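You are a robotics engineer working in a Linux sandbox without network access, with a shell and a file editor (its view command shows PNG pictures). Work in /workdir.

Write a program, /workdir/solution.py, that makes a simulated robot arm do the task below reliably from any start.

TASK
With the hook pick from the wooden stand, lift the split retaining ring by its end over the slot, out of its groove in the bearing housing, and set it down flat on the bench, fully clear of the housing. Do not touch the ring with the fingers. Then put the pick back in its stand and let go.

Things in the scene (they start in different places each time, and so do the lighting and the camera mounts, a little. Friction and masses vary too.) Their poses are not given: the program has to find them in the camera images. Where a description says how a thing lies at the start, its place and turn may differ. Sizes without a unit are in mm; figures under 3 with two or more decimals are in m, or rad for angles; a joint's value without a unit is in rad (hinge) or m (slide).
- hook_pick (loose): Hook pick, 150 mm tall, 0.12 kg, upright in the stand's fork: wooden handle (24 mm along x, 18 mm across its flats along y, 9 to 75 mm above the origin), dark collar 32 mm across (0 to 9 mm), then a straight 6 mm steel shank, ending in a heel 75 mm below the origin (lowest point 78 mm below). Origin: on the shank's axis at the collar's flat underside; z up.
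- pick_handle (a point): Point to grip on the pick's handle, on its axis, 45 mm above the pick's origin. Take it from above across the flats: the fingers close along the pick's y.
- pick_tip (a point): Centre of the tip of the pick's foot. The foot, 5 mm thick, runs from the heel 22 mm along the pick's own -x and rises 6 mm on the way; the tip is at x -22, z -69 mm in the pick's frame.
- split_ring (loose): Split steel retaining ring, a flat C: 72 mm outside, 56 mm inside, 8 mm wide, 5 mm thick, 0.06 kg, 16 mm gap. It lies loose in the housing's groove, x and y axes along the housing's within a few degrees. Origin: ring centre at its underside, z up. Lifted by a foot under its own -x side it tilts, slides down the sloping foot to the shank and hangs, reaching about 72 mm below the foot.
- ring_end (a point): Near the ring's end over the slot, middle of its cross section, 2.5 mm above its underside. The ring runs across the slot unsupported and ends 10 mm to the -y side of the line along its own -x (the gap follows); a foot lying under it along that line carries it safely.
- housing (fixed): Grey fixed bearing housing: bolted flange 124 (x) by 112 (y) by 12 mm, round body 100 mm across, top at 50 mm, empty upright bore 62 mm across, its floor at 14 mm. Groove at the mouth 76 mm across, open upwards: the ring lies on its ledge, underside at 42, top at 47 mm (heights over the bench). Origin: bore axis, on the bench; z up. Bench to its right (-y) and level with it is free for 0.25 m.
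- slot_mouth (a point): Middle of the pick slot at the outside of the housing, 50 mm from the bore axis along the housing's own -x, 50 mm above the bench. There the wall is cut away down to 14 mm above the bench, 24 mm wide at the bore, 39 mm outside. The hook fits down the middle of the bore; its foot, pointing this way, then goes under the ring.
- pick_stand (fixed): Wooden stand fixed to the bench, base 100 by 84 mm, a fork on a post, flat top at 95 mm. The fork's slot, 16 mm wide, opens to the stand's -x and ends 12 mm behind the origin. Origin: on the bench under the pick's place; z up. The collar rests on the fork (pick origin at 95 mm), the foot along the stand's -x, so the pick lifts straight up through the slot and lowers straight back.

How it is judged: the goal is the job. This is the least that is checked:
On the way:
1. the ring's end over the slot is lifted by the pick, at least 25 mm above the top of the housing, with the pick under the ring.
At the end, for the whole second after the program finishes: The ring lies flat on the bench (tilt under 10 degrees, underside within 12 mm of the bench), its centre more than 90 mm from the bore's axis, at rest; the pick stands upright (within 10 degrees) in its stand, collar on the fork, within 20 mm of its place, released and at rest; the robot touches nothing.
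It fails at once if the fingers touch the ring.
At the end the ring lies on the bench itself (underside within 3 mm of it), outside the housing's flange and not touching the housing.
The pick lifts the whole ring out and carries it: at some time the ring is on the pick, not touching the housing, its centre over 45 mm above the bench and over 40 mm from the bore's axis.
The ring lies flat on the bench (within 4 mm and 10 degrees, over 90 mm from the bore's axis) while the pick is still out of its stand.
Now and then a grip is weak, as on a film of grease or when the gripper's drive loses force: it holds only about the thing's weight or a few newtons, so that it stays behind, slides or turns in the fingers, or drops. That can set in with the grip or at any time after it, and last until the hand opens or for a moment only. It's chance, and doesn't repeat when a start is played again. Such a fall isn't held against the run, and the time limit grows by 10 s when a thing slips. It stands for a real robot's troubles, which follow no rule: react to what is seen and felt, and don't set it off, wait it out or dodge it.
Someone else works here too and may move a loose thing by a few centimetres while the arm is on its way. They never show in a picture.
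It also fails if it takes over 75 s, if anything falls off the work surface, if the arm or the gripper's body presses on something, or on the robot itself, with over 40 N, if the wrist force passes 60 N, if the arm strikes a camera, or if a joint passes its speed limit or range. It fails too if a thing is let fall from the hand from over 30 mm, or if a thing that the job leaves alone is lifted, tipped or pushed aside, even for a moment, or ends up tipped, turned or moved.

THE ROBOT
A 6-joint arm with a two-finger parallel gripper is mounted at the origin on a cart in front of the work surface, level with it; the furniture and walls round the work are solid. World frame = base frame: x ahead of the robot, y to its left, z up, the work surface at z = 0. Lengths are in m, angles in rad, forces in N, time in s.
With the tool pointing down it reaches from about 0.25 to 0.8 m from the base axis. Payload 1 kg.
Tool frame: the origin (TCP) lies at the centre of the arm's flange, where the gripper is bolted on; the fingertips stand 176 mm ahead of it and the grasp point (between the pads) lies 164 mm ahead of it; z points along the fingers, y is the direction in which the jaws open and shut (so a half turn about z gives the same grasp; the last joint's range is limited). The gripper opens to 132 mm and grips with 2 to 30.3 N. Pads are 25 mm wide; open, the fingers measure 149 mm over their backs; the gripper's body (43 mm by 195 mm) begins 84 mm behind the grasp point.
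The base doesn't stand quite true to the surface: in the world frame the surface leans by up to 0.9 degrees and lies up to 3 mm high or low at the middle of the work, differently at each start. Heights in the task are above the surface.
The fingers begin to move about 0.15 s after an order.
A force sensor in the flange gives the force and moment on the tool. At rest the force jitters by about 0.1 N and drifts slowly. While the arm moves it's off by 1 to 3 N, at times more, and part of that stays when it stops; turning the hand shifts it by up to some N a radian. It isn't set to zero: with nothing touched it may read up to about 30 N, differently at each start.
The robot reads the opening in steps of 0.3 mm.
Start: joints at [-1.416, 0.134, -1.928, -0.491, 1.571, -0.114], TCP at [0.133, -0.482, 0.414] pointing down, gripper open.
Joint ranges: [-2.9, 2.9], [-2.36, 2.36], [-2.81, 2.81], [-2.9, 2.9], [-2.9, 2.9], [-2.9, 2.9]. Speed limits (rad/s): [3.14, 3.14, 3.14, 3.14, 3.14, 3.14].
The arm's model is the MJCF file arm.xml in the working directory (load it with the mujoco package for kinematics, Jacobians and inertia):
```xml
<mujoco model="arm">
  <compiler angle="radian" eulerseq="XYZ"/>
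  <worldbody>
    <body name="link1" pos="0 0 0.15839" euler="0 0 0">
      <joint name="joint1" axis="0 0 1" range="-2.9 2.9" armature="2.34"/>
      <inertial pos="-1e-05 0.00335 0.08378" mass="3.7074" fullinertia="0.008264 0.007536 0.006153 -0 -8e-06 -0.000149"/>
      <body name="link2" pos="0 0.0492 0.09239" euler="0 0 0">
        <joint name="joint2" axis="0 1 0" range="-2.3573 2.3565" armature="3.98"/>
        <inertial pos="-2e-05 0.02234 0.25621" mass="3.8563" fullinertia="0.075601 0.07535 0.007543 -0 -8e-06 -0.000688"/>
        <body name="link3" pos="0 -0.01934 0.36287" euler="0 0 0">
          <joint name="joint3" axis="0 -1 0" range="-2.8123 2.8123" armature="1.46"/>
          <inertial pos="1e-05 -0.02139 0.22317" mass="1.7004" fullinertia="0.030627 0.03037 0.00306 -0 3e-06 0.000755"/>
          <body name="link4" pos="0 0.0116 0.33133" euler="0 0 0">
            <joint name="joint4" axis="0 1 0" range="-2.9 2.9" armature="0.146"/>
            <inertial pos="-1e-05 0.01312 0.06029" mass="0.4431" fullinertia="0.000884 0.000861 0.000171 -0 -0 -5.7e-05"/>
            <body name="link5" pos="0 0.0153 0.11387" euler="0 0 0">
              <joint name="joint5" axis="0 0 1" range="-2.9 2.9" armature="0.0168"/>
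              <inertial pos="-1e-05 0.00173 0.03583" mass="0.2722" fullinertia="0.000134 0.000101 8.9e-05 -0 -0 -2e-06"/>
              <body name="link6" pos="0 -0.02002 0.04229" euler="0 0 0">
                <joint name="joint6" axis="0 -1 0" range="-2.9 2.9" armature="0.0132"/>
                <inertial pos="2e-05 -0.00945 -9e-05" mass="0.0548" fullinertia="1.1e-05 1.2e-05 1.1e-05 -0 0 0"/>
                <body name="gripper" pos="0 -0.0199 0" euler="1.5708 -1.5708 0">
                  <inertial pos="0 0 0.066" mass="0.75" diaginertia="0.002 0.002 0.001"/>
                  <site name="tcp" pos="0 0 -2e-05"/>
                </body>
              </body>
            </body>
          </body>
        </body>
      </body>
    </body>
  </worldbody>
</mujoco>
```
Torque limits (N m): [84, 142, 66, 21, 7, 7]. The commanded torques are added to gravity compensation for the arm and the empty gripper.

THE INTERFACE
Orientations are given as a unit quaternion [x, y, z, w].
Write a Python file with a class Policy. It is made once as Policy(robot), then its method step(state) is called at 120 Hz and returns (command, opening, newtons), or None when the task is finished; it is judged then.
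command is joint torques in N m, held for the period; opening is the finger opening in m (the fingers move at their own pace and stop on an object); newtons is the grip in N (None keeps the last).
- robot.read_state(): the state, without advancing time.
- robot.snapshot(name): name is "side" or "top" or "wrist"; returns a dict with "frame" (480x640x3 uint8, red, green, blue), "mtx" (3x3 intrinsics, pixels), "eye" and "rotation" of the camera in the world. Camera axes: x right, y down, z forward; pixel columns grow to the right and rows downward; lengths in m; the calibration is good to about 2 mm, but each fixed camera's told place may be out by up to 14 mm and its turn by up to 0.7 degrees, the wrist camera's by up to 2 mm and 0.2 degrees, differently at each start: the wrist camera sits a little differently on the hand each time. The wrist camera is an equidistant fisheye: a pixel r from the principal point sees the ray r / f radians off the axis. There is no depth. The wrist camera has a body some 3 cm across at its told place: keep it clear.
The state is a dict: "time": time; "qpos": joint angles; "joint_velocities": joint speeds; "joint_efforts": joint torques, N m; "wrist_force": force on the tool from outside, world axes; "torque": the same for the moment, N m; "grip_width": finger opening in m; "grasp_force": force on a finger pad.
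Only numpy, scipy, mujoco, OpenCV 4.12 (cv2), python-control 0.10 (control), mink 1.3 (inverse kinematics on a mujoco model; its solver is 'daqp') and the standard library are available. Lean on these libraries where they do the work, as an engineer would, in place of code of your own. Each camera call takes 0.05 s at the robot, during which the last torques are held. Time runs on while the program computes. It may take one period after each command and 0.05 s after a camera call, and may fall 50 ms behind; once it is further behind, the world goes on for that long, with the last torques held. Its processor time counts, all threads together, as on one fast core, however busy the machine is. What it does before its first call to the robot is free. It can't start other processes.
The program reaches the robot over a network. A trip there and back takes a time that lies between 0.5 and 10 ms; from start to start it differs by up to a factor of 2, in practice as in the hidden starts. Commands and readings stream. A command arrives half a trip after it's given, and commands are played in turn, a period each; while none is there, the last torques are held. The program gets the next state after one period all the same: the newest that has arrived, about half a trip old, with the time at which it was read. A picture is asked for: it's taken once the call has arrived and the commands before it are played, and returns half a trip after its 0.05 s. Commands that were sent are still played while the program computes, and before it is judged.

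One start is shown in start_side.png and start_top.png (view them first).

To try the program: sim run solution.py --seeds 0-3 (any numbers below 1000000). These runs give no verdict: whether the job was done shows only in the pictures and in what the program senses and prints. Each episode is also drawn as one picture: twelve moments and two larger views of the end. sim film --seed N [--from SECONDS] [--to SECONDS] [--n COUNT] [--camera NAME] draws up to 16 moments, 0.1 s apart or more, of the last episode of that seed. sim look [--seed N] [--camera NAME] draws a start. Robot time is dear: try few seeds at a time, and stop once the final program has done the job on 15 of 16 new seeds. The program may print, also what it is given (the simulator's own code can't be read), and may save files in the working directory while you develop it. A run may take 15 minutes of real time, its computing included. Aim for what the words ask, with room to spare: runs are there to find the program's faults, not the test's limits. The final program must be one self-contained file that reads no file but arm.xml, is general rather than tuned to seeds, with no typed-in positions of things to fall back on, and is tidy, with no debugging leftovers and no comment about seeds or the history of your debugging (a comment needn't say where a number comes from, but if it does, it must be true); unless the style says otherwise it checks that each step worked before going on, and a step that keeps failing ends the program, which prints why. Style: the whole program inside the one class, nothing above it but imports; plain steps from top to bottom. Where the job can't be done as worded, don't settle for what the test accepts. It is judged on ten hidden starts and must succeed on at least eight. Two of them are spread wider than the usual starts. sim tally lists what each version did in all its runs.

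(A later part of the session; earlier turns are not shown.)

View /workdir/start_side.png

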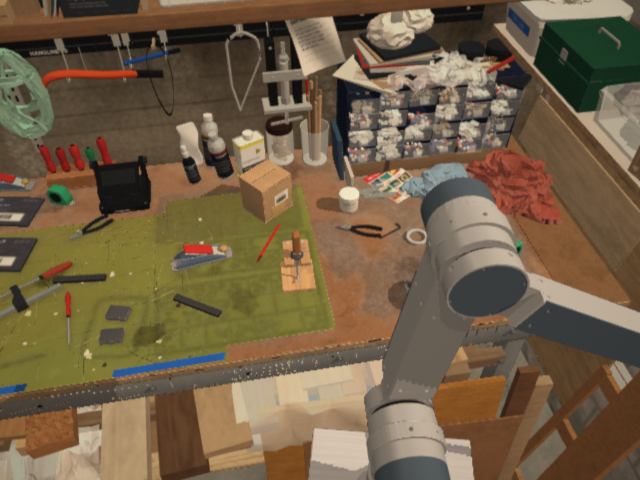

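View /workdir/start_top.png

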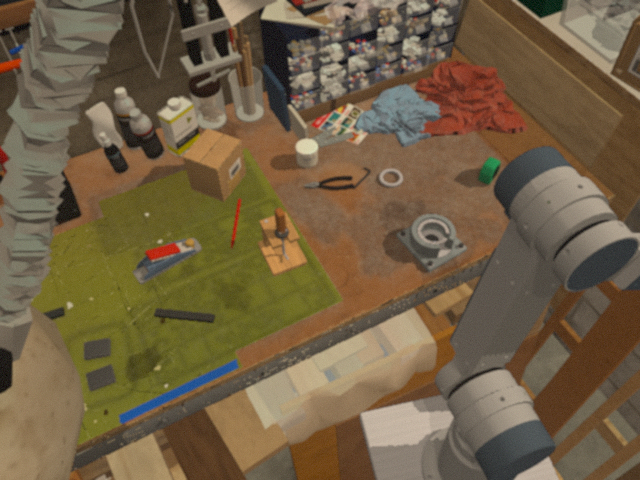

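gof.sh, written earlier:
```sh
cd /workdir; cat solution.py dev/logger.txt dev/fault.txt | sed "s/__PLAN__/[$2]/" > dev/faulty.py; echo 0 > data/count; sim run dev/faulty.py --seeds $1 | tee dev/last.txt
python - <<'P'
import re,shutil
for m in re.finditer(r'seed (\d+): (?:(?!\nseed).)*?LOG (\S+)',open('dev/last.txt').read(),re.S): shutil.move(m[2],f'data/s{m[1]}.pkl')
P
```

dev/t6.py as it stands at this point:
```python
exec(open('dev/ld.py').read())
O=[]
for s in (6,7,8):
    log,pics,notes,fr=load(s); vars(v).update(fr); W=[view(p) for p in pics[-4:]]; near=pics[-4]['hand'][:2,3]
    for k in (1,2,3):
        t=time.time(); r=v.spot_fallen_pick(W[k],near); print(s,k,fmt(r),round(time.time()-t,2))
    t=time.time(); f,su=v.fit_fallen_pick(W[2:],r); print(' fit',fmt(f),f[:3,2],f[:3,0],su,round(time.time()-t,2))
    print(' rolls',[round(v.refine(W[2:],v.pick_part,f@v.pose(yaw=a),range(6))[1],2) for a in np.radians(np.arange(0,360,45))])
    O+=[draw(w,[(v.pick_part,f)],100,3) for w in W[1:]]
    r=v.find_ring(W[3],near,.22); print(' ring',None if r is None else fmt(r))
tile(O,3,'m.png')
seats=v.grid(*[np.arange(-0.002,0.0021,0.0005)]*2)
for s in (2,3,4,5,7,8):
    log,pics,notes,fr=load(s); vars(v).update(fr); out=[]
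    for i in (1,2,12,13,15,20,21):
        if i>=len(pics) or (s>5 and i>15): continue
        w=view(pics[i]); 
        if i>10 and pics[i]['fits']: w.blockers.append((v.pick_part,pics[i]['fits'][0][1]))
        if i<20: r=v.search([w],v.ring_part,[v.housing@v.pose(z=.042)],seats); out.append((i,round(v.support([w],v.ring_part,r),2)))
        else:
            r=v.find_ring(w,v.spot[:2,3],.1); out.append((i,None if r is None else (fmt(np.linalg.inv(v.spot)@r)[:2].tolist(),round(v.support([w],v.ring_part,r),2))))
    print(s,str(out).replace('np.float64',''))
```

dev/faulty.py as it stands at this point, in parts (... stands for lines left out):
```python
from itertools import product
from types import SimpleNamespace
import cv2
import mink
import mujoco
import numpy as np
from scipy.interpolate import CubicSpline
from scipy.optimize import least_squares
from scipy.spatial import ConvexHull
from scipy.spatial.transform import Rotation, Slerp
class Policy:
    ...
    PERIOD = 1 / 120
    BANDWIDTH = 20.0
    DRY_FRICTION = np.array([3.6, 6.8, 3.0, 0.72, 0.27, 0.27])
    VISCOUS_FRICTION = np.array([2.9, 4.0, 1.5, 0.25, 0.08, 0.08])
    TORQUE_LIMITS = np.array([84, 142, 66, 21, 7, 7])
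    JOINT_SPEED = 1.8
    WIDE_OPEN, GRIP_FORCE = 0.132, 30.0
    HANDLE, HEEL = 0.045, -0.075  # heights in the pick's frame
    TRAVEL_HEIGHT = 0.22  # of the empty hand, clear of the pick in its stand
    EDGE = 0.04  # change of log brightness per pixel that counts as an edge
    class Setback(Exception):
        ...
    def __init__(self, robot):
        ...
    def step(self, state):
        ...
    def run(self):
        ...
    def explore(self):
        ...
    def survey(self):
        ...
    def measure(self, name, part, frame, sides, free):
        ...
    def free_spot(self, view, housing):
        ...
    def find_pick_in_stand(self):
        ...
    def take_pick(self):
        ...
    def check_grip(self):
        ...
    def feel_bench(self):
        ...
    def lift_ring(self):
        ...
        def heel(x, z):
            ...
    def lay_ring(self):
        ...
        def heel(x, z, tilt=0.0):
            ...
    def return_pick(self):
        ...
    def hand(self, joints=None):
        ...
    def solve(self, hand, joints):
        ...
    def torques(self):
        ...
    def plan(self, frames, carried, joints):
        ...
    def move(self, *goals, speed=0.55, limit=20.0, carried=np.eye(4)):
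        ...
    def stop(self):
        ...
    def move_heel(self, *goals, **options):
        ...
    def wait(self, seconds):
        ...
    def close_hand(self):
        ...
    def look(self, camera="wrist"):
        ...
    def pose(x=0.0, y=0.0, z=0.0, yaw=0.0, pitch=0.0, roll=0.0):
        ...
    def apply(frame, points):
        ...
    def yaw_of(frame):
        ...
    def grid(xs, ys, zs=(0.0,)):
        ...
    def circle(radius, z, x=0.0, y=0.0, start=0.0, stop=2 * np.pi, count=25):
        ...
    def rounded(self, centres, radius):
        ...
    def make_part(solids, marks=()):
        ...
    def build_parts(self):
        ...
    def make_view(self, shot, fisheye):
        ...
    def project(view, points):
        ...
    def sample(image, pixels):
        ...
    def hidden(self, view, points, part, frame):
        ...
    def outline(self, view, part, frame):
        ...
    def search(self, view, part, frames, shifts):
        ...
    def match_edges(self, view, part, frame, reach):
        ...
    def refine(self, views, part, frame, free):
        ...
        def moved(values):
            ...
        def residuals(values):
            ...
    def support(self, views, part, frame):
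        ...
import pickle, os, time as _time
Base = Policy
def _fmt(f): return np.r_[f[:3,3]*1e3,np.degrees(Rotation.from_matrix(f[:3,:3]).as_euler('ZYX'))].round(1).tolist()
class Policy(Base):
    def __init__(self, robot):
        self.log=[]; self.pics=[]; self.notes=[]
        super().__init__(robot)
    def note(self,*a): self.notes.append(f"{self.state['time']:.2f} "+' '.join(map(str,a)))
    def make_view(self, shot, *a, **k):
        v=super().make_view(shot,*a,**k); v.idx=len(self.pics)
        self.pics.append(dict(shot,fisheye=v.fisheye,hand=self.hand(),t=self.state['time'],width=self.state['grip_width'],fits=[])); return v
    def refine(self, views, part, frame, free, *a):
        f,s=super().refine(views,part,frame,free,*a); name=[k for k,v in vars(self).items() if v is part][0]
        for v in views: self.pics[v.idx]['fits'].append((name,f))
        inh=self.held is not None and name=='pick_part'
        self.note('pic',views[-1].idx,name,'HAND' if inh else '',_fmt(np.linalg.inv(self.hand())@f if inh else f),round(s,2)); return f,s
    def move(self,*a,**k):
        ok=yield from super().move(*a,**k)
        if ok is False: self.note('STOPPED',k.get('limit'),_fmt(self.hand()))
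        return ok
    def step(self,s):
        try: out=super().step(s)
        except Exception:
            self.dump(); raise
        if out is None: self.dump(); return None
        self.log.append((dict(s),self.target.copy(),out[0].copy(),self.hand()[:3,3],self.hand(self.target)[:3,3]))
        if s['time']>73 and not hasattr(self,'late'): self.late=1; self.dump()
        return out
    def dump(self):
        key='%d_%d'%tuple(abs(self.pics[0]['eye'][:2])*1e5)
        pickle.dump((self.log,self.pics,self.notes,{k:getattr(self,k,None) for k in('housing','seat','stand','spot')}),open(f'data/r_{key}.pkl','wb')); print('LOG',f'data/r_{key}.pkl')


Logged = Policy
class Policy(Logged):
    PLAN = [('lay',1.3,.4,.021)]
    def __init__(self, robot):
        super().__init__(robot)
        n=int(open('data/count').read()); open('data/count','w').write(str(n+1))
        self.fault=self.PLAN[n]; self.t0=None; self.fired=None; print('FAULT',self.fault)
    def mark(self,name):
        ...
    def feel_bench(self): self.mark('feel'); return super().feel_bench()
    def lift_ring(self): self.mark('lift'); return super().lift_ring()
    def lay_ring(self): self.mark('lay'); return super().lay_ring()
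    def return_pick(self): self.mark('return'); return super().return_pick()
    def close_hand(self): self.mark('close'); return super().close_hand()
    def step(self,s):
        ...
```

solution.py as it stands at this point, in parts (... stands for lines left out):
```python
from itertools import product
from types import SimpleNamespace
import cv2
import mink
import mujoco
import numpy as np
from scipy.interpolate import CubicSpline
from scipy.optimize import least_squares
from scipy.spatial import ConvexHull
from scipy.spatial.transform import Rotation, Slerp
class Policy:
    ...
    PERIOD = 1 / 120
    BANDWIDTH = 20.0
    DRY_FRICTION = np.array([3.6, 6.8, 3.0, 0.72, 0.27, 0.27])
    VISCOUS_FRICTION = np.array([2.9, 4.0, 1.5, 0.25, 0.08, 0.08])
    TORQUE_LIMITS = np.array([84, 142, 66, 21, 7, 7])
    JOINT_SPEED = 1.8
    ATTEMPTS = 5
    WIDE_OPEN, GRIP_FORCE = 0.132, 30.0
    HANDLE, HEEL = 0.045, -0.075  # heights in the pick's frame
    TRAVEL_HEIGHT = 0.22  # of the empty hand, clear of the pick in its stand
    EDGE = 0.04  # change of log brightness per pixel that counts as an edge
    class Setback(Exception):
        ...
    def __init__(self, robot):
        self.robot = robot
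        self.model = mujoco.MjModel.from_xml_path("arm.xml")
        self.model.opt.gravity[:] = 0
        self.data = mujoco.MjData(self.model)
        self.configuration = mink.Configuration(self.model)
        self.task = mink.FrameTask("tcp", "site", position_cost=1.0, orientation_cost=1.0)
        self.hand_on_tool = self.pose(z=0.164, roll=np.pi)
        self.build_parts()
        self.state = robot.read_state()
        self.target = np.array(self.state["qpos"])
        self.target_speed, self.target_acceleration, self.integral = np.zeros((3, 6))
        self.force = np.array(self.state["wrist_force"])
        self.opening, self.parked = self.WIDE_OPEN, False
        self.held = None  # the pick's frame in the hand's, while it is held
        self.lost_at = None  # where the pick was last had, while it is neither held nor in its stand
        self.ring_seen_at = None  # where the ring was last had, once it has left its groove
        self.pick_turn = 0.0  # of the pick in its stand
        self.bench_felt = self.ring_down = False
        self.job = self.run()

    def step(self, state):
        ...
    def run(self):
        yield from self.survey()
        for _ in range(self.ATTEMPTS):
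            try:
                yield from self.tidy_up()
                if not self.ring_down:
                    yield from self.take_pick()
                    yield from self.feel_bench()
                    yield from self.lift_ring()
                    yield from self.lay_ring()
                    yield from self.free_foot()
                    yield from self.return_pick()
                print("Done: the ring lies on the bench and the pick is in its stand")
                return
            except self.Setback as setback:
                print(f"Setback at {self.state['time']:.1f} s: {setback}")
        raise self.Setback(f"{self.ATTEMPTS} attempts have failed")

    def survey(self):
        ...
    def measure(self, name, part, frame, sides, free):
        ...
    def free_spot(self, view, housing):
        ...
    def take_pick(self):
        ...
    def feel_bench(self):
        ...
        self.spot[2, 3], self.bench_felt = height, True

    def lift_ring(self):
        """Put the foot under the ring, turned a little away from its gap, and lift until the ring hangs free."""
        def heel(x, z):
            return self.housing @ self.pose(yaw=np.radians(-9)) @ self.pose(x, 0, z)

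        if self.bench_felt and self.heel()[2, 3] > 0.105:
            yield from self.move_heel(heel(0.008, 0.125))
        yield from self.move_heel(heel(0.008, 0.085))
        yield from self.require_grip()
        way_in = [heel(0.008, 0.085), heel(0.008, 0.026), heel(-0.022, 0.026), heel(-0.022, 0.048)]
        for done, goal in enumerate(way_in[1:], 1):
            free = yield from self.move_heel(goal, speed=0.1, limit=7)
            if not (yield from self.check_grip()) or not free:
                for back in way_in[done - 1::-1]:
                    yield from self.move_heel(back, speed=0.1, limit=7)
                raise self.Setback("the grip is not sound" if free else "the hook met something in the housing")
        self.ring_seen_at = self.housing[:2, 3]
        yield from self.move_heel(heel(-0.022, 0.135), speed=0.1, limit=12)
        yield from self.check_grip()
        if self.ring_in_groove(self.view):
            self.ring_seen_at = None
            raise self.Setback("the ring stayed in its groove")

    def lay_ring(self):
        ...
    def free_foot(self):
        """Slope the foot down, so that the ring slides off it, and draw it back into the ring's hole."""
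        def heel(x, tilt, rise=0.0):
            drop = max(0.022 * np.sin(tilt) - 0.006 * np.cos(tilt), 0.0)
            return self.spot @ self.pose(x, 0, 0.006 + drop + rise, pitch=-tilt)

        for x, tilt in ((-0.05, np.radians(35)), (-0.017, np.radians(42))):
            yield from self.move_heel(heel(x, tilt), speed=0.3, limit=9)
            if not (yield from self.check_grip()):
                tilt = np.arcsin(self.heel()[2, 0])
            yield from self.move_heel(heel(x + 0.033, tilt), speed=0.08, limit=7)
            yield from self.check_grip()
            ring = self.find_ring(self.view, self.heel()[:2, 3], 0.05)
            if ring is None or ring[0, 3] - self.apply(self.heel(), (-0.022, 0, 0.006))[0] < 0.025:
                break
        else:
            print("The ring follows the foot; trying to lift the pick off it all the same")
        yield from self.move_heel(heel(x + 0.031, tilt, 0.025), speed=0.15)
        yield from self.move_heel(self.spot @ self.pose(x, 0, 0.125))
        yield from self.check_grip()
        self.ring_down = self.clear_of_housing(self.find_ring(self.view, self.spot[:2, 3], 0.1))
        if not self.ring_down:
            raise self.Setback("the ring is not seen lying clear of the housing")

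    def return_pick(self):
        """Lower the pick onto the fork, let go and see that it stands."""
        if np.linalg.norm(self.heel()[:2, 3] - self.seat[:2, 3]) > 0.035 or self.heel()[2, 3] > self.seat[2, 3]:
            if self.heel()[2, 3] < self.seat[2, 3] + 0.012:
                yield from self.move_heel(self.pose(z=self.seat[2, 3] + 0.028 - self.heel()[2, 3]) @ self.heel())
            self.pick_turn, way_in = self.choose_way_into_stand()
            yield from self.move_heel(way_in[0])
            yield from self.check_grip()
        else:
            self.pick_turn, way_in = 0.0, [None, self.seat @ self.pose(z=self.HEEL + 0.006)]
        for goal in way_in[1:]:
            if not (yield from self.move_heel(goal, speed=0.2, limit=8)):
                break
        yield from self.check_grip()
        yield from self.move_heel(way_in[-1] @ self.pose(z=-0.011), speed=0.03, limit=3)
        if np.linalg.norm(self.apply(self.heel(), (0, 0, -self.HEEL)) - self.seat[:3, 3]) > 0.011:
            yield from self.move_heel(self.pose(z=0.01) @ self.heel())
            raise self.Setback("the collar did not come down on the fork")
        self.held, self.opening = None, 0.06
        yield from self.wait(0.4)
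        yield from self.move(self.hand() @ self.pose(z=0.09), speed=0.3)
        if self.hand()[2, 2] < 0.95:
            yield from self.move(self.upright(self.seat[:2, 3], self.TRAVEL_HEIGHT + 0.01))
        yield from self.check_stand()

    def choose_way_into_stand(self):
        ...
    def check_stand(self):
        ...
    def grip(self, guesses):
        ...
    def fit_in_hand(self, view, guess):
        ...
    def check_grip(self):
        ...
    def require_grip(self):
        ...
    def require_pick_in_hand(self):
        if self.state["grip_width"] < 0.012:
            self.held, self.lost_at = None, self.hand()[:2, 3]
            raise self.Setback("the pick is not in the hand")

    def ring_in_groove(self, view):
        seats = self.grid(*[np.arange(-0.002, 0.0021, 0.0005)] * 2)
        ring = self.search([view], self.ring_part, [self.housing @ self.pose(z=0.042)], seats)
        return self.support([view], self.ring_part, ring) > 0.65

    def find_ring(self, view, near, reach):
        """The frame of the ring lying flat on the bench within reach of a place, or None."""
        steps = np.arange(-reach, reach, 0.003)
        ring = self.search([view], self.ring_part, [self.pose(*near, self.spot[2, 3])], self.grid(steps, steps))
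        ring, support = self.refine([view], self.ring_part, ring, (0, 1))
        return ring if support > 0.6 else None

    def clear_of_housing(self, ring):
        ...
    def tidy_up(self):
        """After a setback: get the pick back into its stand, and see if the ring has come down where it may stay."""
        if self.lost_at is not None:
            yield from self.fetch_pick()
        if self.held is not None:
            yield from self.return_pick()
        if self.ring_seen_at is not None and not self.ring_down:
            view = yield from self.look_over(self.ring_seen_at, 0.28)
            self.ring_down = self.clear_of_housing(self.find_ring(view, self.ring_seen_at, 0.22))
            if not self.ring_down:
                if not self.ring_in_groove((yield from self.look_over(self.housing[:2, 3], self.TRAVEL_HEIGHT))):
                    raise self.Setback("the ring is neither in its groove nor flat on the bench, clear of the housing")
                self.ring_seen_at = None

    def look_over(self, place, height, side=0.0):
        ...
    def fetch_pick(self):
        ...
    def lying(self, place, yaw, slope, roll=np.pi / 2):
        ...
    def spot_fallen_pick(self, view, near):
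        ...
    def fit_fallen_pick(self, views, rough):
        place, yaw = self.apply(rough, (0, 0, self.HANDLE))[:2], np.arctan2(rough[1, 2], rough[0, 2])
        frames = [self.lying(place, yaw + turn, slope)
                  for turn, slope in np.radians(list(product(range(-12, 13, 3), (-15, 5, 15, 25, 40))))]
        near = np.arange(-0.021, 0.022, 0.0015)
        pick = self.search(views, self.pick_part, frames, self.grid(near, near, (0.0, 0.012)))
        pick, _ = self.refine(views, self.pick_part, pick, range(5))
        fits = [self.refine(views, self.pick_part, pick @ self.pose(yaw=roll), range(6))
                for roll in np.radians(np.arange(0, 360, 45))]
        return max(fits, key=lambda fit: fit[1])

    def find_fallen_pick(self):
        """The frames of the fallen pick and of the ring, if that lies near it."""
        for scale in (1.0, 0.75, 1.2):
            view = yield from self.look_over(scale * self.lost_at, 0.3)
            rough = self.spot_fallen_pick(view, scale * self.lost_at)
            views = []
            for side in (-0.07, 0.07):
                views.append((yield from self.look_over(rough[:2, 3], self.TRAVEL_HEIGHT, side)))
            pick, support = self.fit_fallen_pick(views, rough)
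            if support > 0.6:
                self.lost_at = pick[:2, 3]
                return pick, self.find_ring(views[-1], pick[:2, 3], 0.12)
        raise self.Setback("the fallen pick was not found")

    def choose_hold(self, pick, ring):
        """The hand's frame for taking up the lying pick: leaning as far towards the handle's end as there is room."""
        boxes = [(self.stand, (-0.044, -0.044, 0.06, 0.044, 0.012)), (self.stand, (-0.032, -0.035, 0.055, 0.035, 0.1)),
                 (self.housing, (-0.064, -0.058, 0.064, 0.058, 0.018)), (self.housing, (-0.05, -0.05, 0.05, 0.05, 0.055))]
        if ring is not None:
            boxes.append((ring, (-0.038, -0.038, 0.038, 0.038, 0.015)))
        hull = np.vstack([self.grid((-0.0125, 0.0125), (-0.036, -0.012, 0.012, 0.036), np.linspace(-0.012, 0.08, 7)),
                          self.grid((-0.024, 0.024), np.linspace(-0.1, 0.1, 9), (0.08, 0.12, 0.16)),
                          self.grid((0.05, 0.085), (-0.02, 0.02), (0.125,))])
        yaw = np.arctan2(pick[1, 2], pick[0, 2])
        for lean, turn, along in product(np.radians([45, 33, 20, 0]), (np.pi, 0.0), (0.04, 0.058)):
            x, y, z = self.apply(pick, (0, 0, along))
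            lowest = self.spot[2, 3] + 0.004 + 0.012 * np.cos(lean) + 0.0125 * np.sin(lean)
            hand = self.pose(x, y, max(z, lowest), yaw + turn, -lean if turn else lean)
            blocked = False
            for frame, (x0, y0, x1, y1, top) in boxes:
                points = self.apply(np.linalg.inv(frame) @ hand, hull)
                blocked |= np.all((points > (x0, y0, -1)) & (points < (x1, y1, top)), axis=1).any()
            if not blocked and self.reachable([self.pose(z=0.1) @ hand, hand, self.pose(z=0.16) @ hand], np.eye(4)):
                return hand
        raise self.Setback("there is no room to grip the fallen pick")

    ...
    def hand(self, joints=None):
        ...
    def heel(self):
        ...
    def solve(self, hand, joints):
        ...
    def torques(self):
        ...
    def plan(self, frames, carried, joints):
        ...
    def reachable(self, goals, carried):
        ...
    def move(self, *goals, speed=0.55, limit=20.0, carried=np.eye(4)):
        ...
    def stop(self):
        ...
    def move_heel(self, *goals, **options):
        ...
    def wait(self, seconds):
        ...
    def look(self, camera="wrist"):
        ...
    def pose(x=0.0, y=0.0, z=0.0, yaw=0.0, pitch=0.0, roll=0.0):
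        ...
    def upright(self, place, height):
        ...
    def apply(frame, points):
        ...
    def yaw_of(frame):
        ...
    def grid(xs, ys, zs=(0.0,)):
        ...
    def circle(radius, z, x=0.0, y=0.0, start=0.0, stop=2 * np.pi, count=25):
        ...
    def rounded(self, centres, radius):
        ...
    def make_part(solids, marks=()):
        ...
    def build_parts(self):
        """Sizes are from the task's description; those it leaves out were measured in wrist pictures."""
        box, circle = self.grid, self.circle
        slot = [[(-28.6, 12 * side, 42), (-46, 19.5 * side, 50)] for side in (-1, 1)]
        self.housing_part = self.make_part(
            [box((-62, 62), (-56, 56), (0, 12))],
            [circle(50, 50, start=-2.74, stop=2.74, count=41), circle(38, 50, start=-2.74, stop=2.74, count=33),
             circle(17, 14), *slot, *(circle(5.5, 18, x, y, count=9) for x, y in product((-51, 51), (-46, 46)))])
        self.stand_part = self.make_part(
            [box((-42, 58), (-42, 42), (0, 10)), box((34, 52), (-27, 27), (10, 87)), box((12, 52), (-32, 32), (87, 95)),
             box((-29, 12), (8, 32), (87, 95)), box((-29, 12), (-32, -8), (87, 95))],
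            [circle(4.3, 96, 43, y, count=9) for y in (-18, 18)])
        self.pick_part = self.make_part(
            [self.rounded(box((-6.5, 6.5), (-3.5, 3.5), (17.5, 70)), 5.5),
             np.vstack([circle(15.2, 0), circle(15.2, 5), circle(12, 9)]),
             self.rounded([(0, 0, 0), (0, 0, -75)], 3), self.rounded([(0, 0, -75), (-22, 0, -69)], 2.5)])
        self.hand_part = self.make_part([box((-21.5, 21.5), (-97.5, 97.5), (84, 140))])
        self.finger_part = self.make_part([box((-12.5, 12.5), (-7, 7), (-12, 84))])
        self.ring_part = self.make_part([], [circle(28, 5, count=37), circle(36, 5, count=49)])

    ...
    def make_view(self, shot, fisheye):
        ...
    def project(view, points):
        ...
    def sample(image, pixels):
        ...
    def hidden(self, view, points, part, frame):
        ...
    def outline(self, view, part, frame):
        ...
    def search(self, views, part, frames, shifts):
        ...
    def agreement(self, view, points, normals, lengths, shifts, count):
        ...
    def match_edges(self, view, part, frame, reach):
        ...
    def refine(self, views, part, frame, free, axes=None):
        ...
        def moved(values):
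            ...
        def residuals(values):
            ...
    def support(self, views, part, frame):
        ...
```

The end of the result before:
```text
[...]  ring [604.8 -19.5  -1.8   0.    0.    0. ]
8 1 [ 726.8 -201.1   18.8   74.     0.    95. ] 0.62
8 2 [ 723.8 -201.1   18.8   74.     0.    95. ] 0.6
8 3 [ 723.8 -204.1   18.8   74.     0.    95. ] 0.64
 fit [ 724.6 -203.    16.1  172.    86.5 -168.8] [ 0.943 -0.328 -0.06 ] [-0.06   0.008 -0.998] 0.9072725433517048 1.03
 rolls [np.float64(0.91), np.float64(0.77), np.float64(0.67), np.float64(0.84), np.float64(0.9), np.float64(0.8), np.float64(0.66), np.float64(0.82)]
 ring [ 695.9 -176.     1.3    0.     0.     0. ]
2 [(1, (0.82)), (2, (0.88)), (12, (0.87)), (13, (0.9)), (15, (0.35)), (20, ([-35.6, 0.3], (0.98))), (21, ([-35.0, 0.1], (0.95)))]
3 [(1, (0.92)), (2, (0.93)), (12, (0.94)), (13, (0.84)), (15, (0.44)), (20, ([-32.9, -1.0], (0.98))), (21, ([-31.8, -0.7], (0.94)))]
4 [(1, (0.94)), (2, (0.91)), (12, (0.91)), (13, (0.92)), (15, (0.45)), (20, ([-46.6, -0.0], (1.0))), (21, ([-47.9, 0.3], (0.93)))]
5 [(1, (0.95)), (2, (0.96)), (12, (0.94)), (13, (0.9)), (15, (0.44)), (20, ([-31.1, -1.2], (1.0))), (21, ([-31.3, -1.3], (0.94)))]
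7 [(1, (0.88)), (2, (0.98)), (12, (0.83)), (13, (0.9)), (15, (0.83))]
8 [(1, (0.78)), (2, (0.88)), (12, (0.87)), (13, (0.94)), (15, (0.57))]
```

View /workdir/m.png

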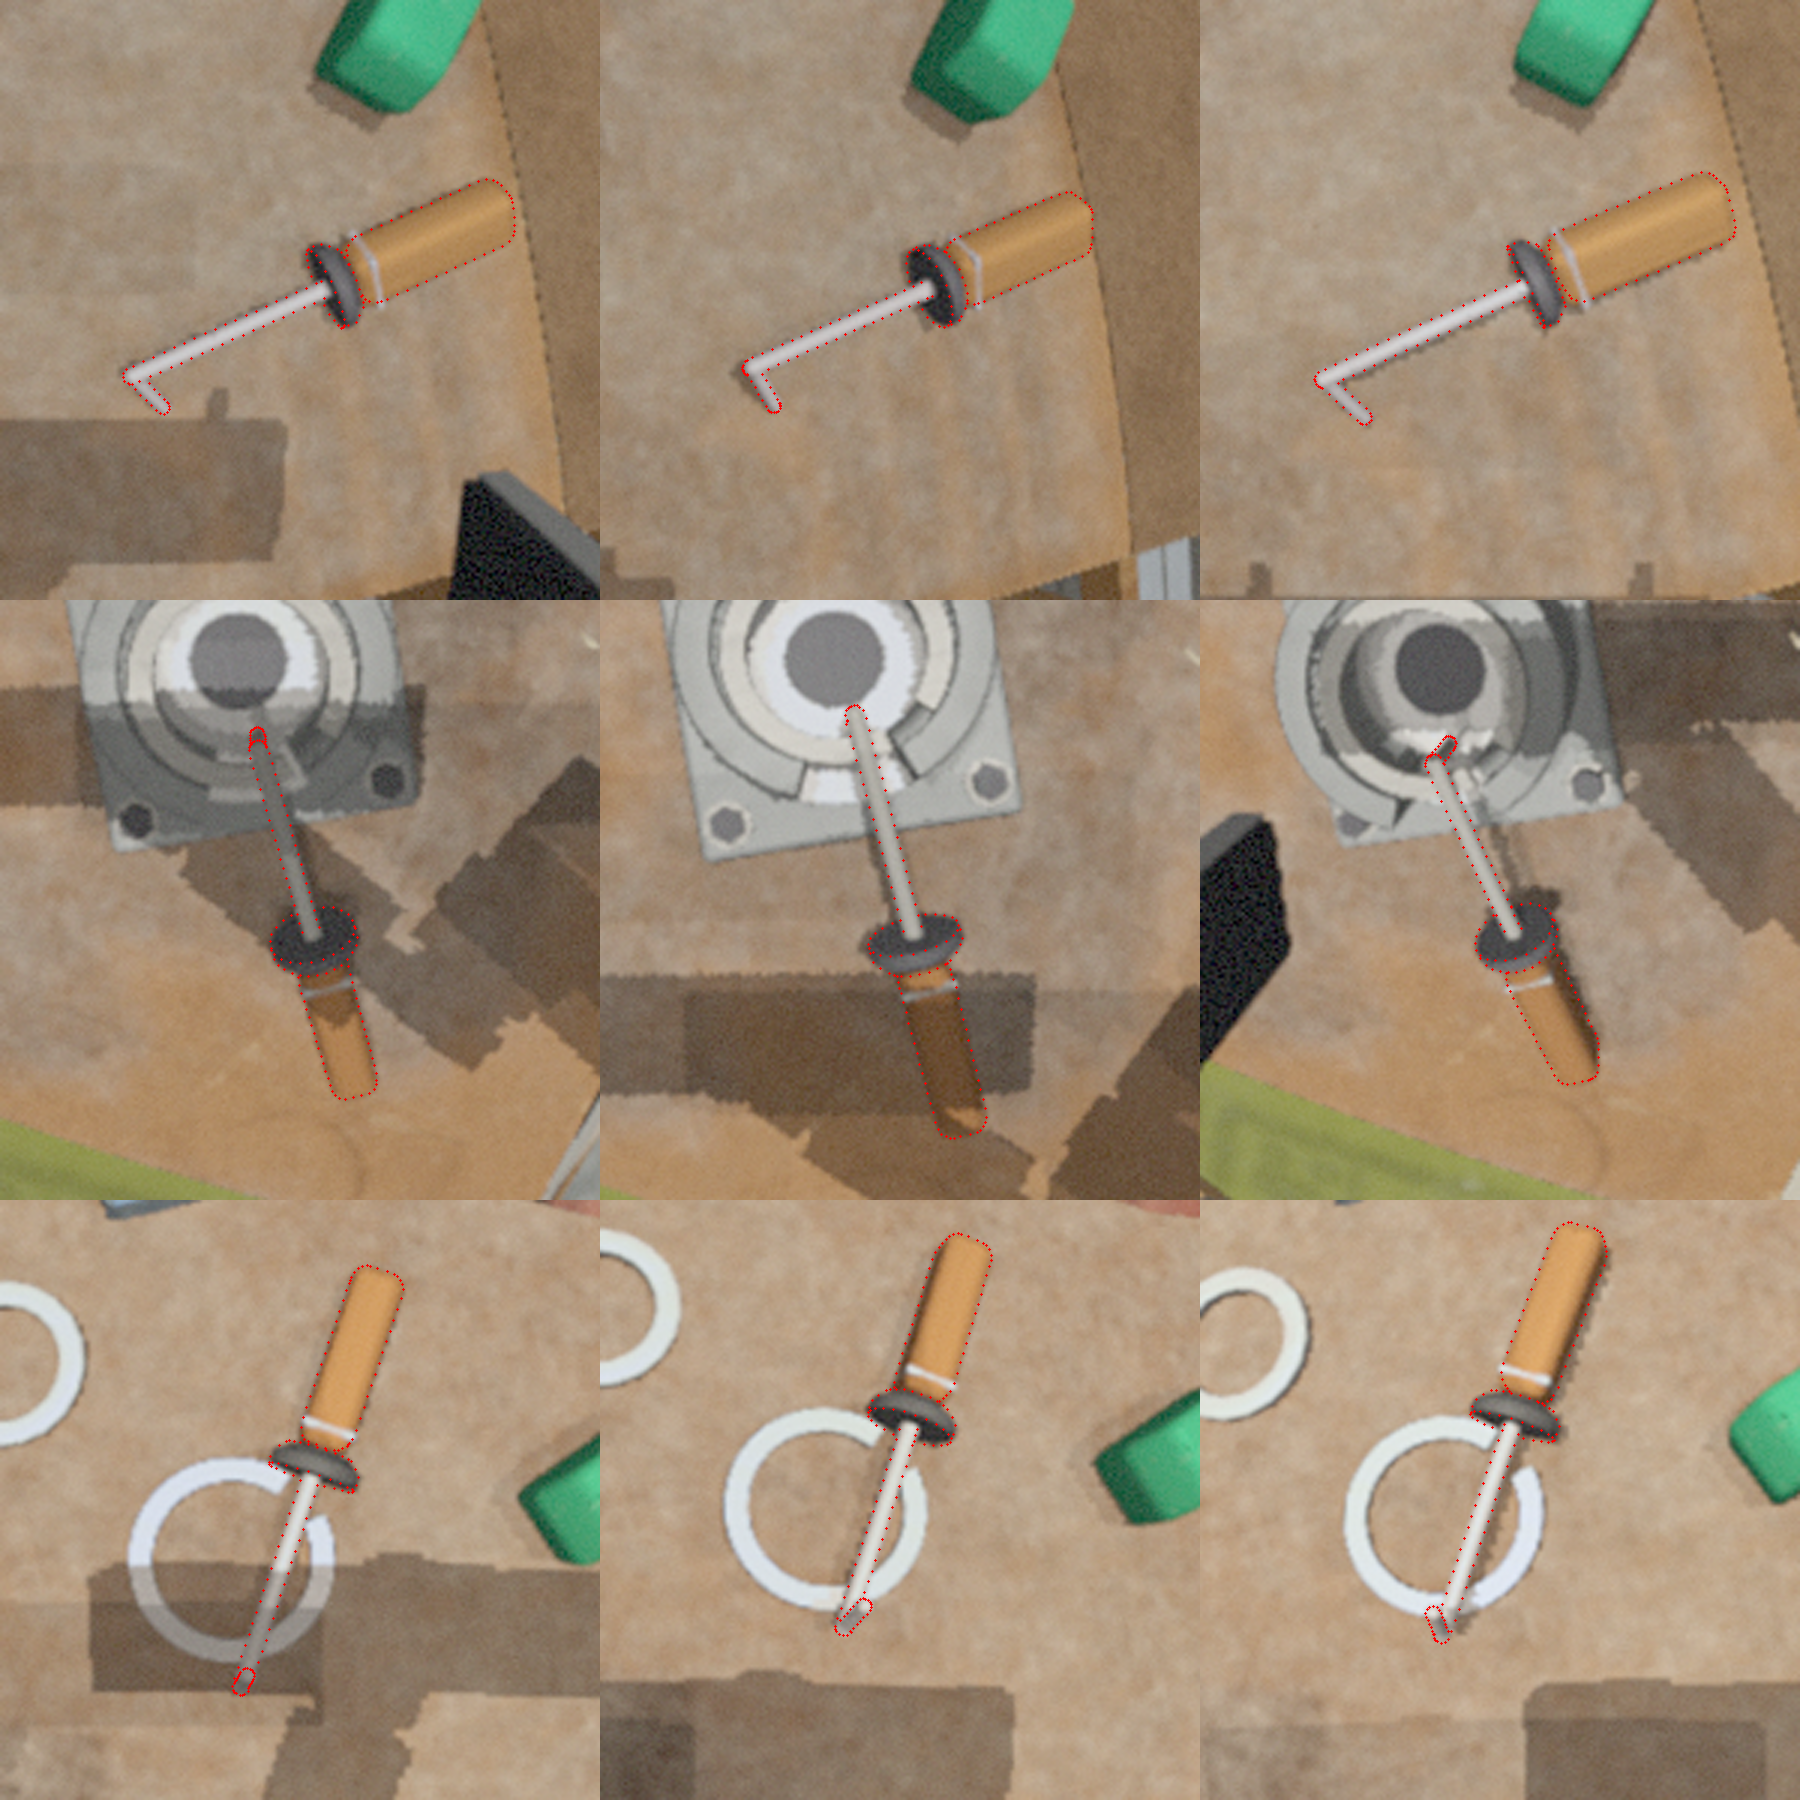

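```bash
cd /workdir; python - <<'E'
s=open('solution.py').read()
s=s.replace('''        self.pick_part = self.make_part(''','''        foot = self.rounded([(0, 0, -75), (-22, 0, -69)], 2.5)
        self.foot_part = self.make_part([foot])
        self.pick_part = self.make_part(''').replace("3), self.rounded([(0, 0, -75), (-22, 0, -69)], 2.5)])","3), foot])")
s=s.replace("        self.ring_part =","        self.ring_hole_part = self.make_part([], [circle(28, 5, start=-2.3, stop=2.3, count=37)])\n        self.ring_part =")
s=s.replace('''        ring = self.search([view], self.ring_part, [self.housing @ self.pose(z=0.042)], seats)
        return self.support([view], self.ring_part, ring) > 0.65''','''        ring = self.search([view], self.ring_hole_part, [self.housing @ self.pose(z=0.042)], seats)
        return self.support([view], self.ring_hole_part, ring) > 0.65''')
s=s.replace('''        ring = self.search([view], self.ring_part, [self.pose(*near, self.spot[2, 3])], self.grid(steps, steps))
''','''        shifts = self.grid(steps, steps)
        shifts = shifts[np.linalg.norm(shifts[:, :2] + near - self.housing[:2, 3], axis=1) > 0.06]
        ring = self.search([view], self.ring_part, [self.pose(*near, self.spot[2, 3])], shifts)
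''')
s=s.replace("        return max(fits, key=lambda fit: fit[1])\n","        return max(fits, key=lambda fit: fit[1] + 0.5 * self.support(views, self.foot_part, fit[0]))\n").replace("for side in (-0.07, 0.07):","for side in (-0.09, 0.09):")
s=s.replace("            hand = self.pose(x, y, max(z, lowest), yaw + turn, -lean if turn else lean)","            hand = self.pose(x, y, max(z, lowest), yaw + turn, -lean if turn else lean)")
open('solution.py','w').write(s)
t=open('dev/t6.py').read()
t=t.replace("round(v.refine(W[2:],v.pick_part,f@v.pose(yaw=a),range(6))[1],2)","float(round(v.support(W[2:],v.foot_part,v.refine(W[2:],v.pick_part,f@v.pose(yaw=a),range(6))[0]),2))").replace("r=v.search([w],v.ring_part,[v.housing@v.pose(z=.042)],seats); out.append((i,round(v.support([w],v.ring_part,r),2)))","r=v.search([w],v.ring_hole_part,[v.housing@v.pose(z=.042)],seats); out.append((i,round(v.support([w],v.ring_hole_part,r),2)))").replace("(1,2,3):","(3,):")
open('dev/t6.py','w').write(t)
E
OMP_NUM_THREADS=1 python dev/t6.py
```

```text
6 3 [ 610.9 -324.3   19.5   26.     0.    95. ] 0.73
 fit [ 609.  -322.3   17.7   23.5  -31.7   91.9] [ 0.415 -0.909 -0.028] [0.78  0.34  0.525] 0.9465805168237196 0.92
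 rolls [0.9, 0.9, 0.24, 0.18, 0.24, 0.24, 0.41, 0.43]
 ring None
7 3 [ 529.5   28.6   40.9 -134.     0.   115. ] 0.56
 fit [ 529.3   31.2   33.3  139.7  -73.5 -179.7] [-0.735  0.616 -0.284] [-0.216  0.183  0.959] 0.8696039314362446 0.87
 rolls [0.6, 0.66, 0.52, 0.49, 0.41, 0.36, 0.38, 0.4]
 ring None
8 3 [ 723.8 -204.1   18.8   74.     0.    95. ] 0.55
 fit [ 724.6 -203.    16.1  172.    86.5 -168.8] [ 0.943 -0.328 -0.06 ] [-0.06   0.008 -0.998] 0.9072725433517048 0.88
 rolls [0.96, 0.38, 0.2, 0.56, 0.76, 0.66, 0.33, 0.52]
 ring [ 695.9 -176.     1.3    0.     0.     0. ]
2 [(1, (0.66)), (2, (0.89)), (12, (0.68)), (13, (0.86)), (15, (0.61)), (20, ([-35.6, 0.3], (0.98))), (21, ([-35.0, 0.1], (0.95)))]
3 [(1, (1.0)), (2, (0.97)), (12, (0.92)), (13, (0.77)), (15, (0.66)), (20, ([-32.9, -1.0], (0.98))), (21, ([-31.8, -0.7], (0.94)))]
4 [(1, (0.95)), (2, (0.97)), (12, (0.88)), (13, (0.97)), (15, (0.33)), (20, ([-46.6, -0.0], (1.0))), (21, ([-47.9, 0.3], (0.93)))]
5 [(1, (1.0)), (2, (0.94)), (12, (1.0)), (13, (0.9)), (15, (0.28)), (20, ([-31.1, -1.2], (1.0))), (21, ([-31.3, -1.3], (0.94)))]
7 [(1, (0.97)), (2, (0.97)), (12, (0.83)), (13, (0.77)), (15, (0.86))]
8 [(1, (0.52)), (2, (0.89)), (12, (0.86)), (13, (0.8)), (15, (0.33))]
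```

```bash
cd /workdir; python - <<'E'
s=open('solution.py').read()
s=s.replace("        self.ring_hole_part = self.make_part([], [circle(28, 5, start=-2.3, stop=2.3, count=37)])\n","").replace("ring_hole_part","ring_part")
s=s.replace('''    def find_ring(self''','''    def ring_on_hook(self, view):
        foot = self.heel() @ self.pose(-0.009, 0, 0.004)
        hangs = [foot @ self.pose(yaw=yaw, pitch=np.pi / 2 + swing) @ self.pose(x=0.028)
                 for yaw, swing in np.radians(list(product(range(-15, 16, 3), range(-9, 10, 3))))]
        shifts = self.grid(*[np.arange(-0.005, 0.0051, 0.001)] * 2)
        return self.support([view], self.ring_part, self.search([view], self.ring_part, hangs, shifts)) > 0.5

    def find_ring(self''')
open('solution.py','w').write(s)
E
cat > dev/t7.py <<'E'
exec(open('dev/ld.py').read())
sup=v.support
def spy(*a): r=sup(*a); print(round(r,2),end=' '); O.append(draw(a[0][0],[(a[1],a[2])],50,3)); return r
v.support=spy;O=[]
for s in (2,3,4,5):
    log,pics,notes,fr=load(s); vars(v).update(fr)
    for i in (15,16,17,10,12,21):
        w=view(pics[i]); P=pics[i]['fits'][0][1]; w.blockers.append((v.pick_part,P)); v.heel=lambda:P@v.pose(z=-.075); t=time.time(); v.ring_on_hook(w)
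    print(time.time()-t)
tile(O,6,'m.png')
E
OMP_NUM_THREADS=1 python dev/t7.py
```

View /workdir/m.png

```text
0.74 0.46 0.41 0.17 0.28 0.22 0.20774459838867188
0.55 0.57 0.53 0.21 0.4 0.26 0.16900968551635742
0.74 0.6 0.64 0.32 0.42 0.41 0.15184426307678223
0.68 0.73 0.53 0.13 0.22 0.24 0.1667940616607666
```

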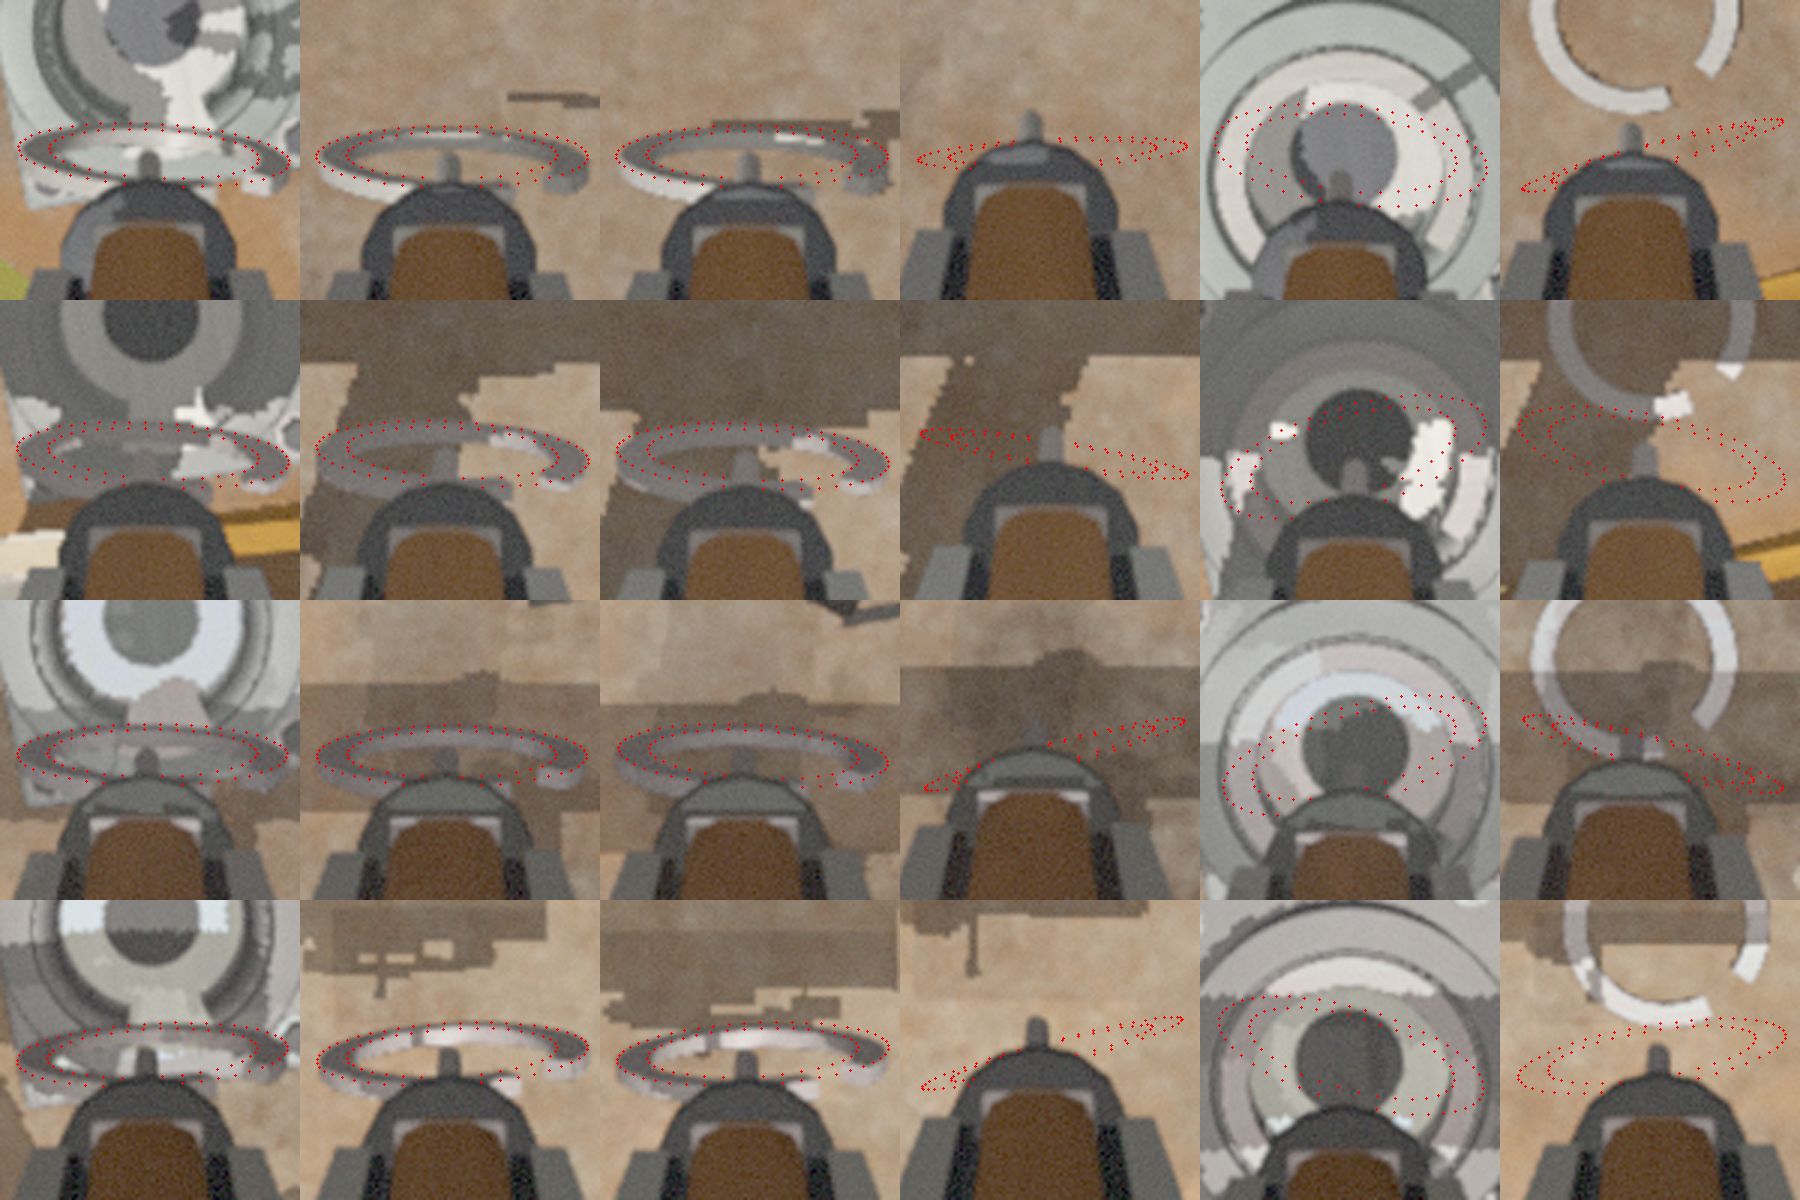

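```bash
cd /workdir; python - <<'E'
s=open('solution.py').read()
def rep(a,b):
    global s
    assert s.count(a)==1,(a,s.count(a)); s=s.replace(a,b)
rep('''        if self.ring_in_groove(self.view):
            self.ring_seen_at = None
            raise self.Setback("the ring stayed in its groove")
''','''        if self.ring_in_groove(self.view) and not self.ring_on_hook(self.view):
            self.ring_seen_at = None
            raise self.Setback("the ring stayed in its groove")
        self.ring_hooked = True
''')
rep("ring) > 0.65","ring) > 0.68")
rep('''        if self.bench_felt and self.heel()[2, 3] > 0.105:
            yield from self.move_heel(heel(0.008, 0.125))
''','')
rep('''        else:
            print("The ring follows the foot; trying to lift the pick off it all the same")
''','')
rep('''        if not self.ring_down:
            raise self.Setback("the ring is not seen lying''','''        self.ring_hooked = not self.ring_down and self.ring_on_hook(self.view)
        if not self.ring_down:
            raise self.Setback("the ring is not seen lying''')
rep("self.bench_felt = self.ring_down = False","self.bench_felt = self.ring_hooked = self.ring_down = False")
rep("self.held, self.lost_at = None, self.hand()[:2, 3]","self.held, self.ring_hooked, self.lost_at = None, False, self.hand()[:2, 3]")
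rep('''        if self.lost_at is not None:
            yield from self.fetch_pick()
''','''        if self.ring_hooked:
            yield from self.lay_ring()
            yield from self.free_foot()
        if self.lost_at is not None:
            yield from self.fetch_pick()
''')
i=s.index("        if np.linalg.norm(self.heel()[:2, 3] - self.seat[:2, 3]) > 0.035"); j=s.index("        for goal in way_in[1:]:\n            if not (yield from self.move_heel(goal, speed=0.2")
s=s[:i]+'''        heel = self.heel()
        below_fork = self.seat[2, 3] - heel[2, 3]
        if below_fork > 0 and np.linalg.norm(heel[:2, 3] - self.seat[:2, 3]) < 0.035:
            self.pick_turn, way_in = 0.0, [self.seat @ self.pose(z=self.HEEL + 0.006)]
        else:
            if below_fork > -0.012:
                yield from self.move_heel(self.pose(z=below_fork + 0.028) @ heel)
            self.pick_turn, (above, *way_in) = self.choose_way_into_stand()
            yield from self.move_heel(above)
            yield from self.check_grip()
'''+s[j:].replace("for goal in way_in[1:]:","for goal in way_in:",1)
open('solution.py','w').write(s)
E
sed -i "s/def close_hand(self): self.mark('close'); return super().close_hand()/def grip(self,g): self.mark('close'); return super().grip(g)\n    def free_foot(self): self.mark('free'); return super().free_foot()/" dev/fault.txt
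bash dev/gof.sh 6 "('feel',1.2,.4,.021)";  bash dev/gof.sh 7 "('lift',3.8,.9,.021)"; bash dev/gof.sh 8 "('lay',1.3,.4,.021)"
```

```text
seed 6: stopped at 17.10 s: the arm or the gripper's body pressed on something with over 40 N (arm wrist2 on shelf_lower_right_c0) (17.1 s, 1.36 s of it while the program computed)
  peaks (forces smoothed over 0.04 s; joint_speed as a share of its limit): {'wrist_N': 32.09, 'joint_speed': 0.81}
  printed:
    FAULT ('feel', 1.2, 0.4, 0.021)
    Setback at 10.9 s: the pick is not in the hand
seed 6 drawn, picture: /workdir/pics/film_12_6.png
1 run
seed 7: ran (40.73 s, 3.17 s of it while the program computed)
  peaks (forces smoothed over 0.04 s; joint_speed as a share of its limit): {'wrist_N': 15.95, 'joint_speed': 0.55}
  printed:
    FAULT ('lift', 3.8, 0.9, 0.021)
    The pick has shifted 28 mm in the fingers at 17.6 s
    Setback at 18.6 s: the pick is not in the hand
    The pick has shifted 7 mm in the fingers at 33.9 s
    Setback at 34.9 s: the collar did not come down on the fork
    Setback at 35.6 s: the collar did not come down on the fork
    The pick has shifted 9 mm in the fingers at 36.0 s
    Setback at 37.1 s: the collar did not come down on the fork
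    Setback at 39.4 s: the collar did not come down on the fork
    Giving up: 5 attempts have failed
    LOG data/r_27069_31628.pkl
seed 7 drawn, picture: /workdir/pics/film_13_7.png
1 run
seed 8: ran (31.85 s, 1.98 s of it while the program computed)
  peaks (forces smoothed over 0.04 s; joint_speed as a share of its limit): {'wrist_N': 3.12, 'joint_speed': 0.44}
  printed:
    FAULT ('lay', 1.3, 0.4, 0.021)
    Setback at 20.6 s: the pick is not in the hand
    Setback at 30.3 s: the stand cannot be reached with this hold on the pick
    Setback at 30.3 s: the stand cannot be reached with this hold on the pick
    Setback at 30.3 s: the stand cannot be reached with this hold on the pick
    Setback at 30.3 s: the stand cannot be reached with this hold on the pick
    Giving up: 5 attempts have failed
    LOG data/r_27660_32514.pkl
seed 8 drawn, picture: /workdir/pics/film_14_8.png
1 run
```

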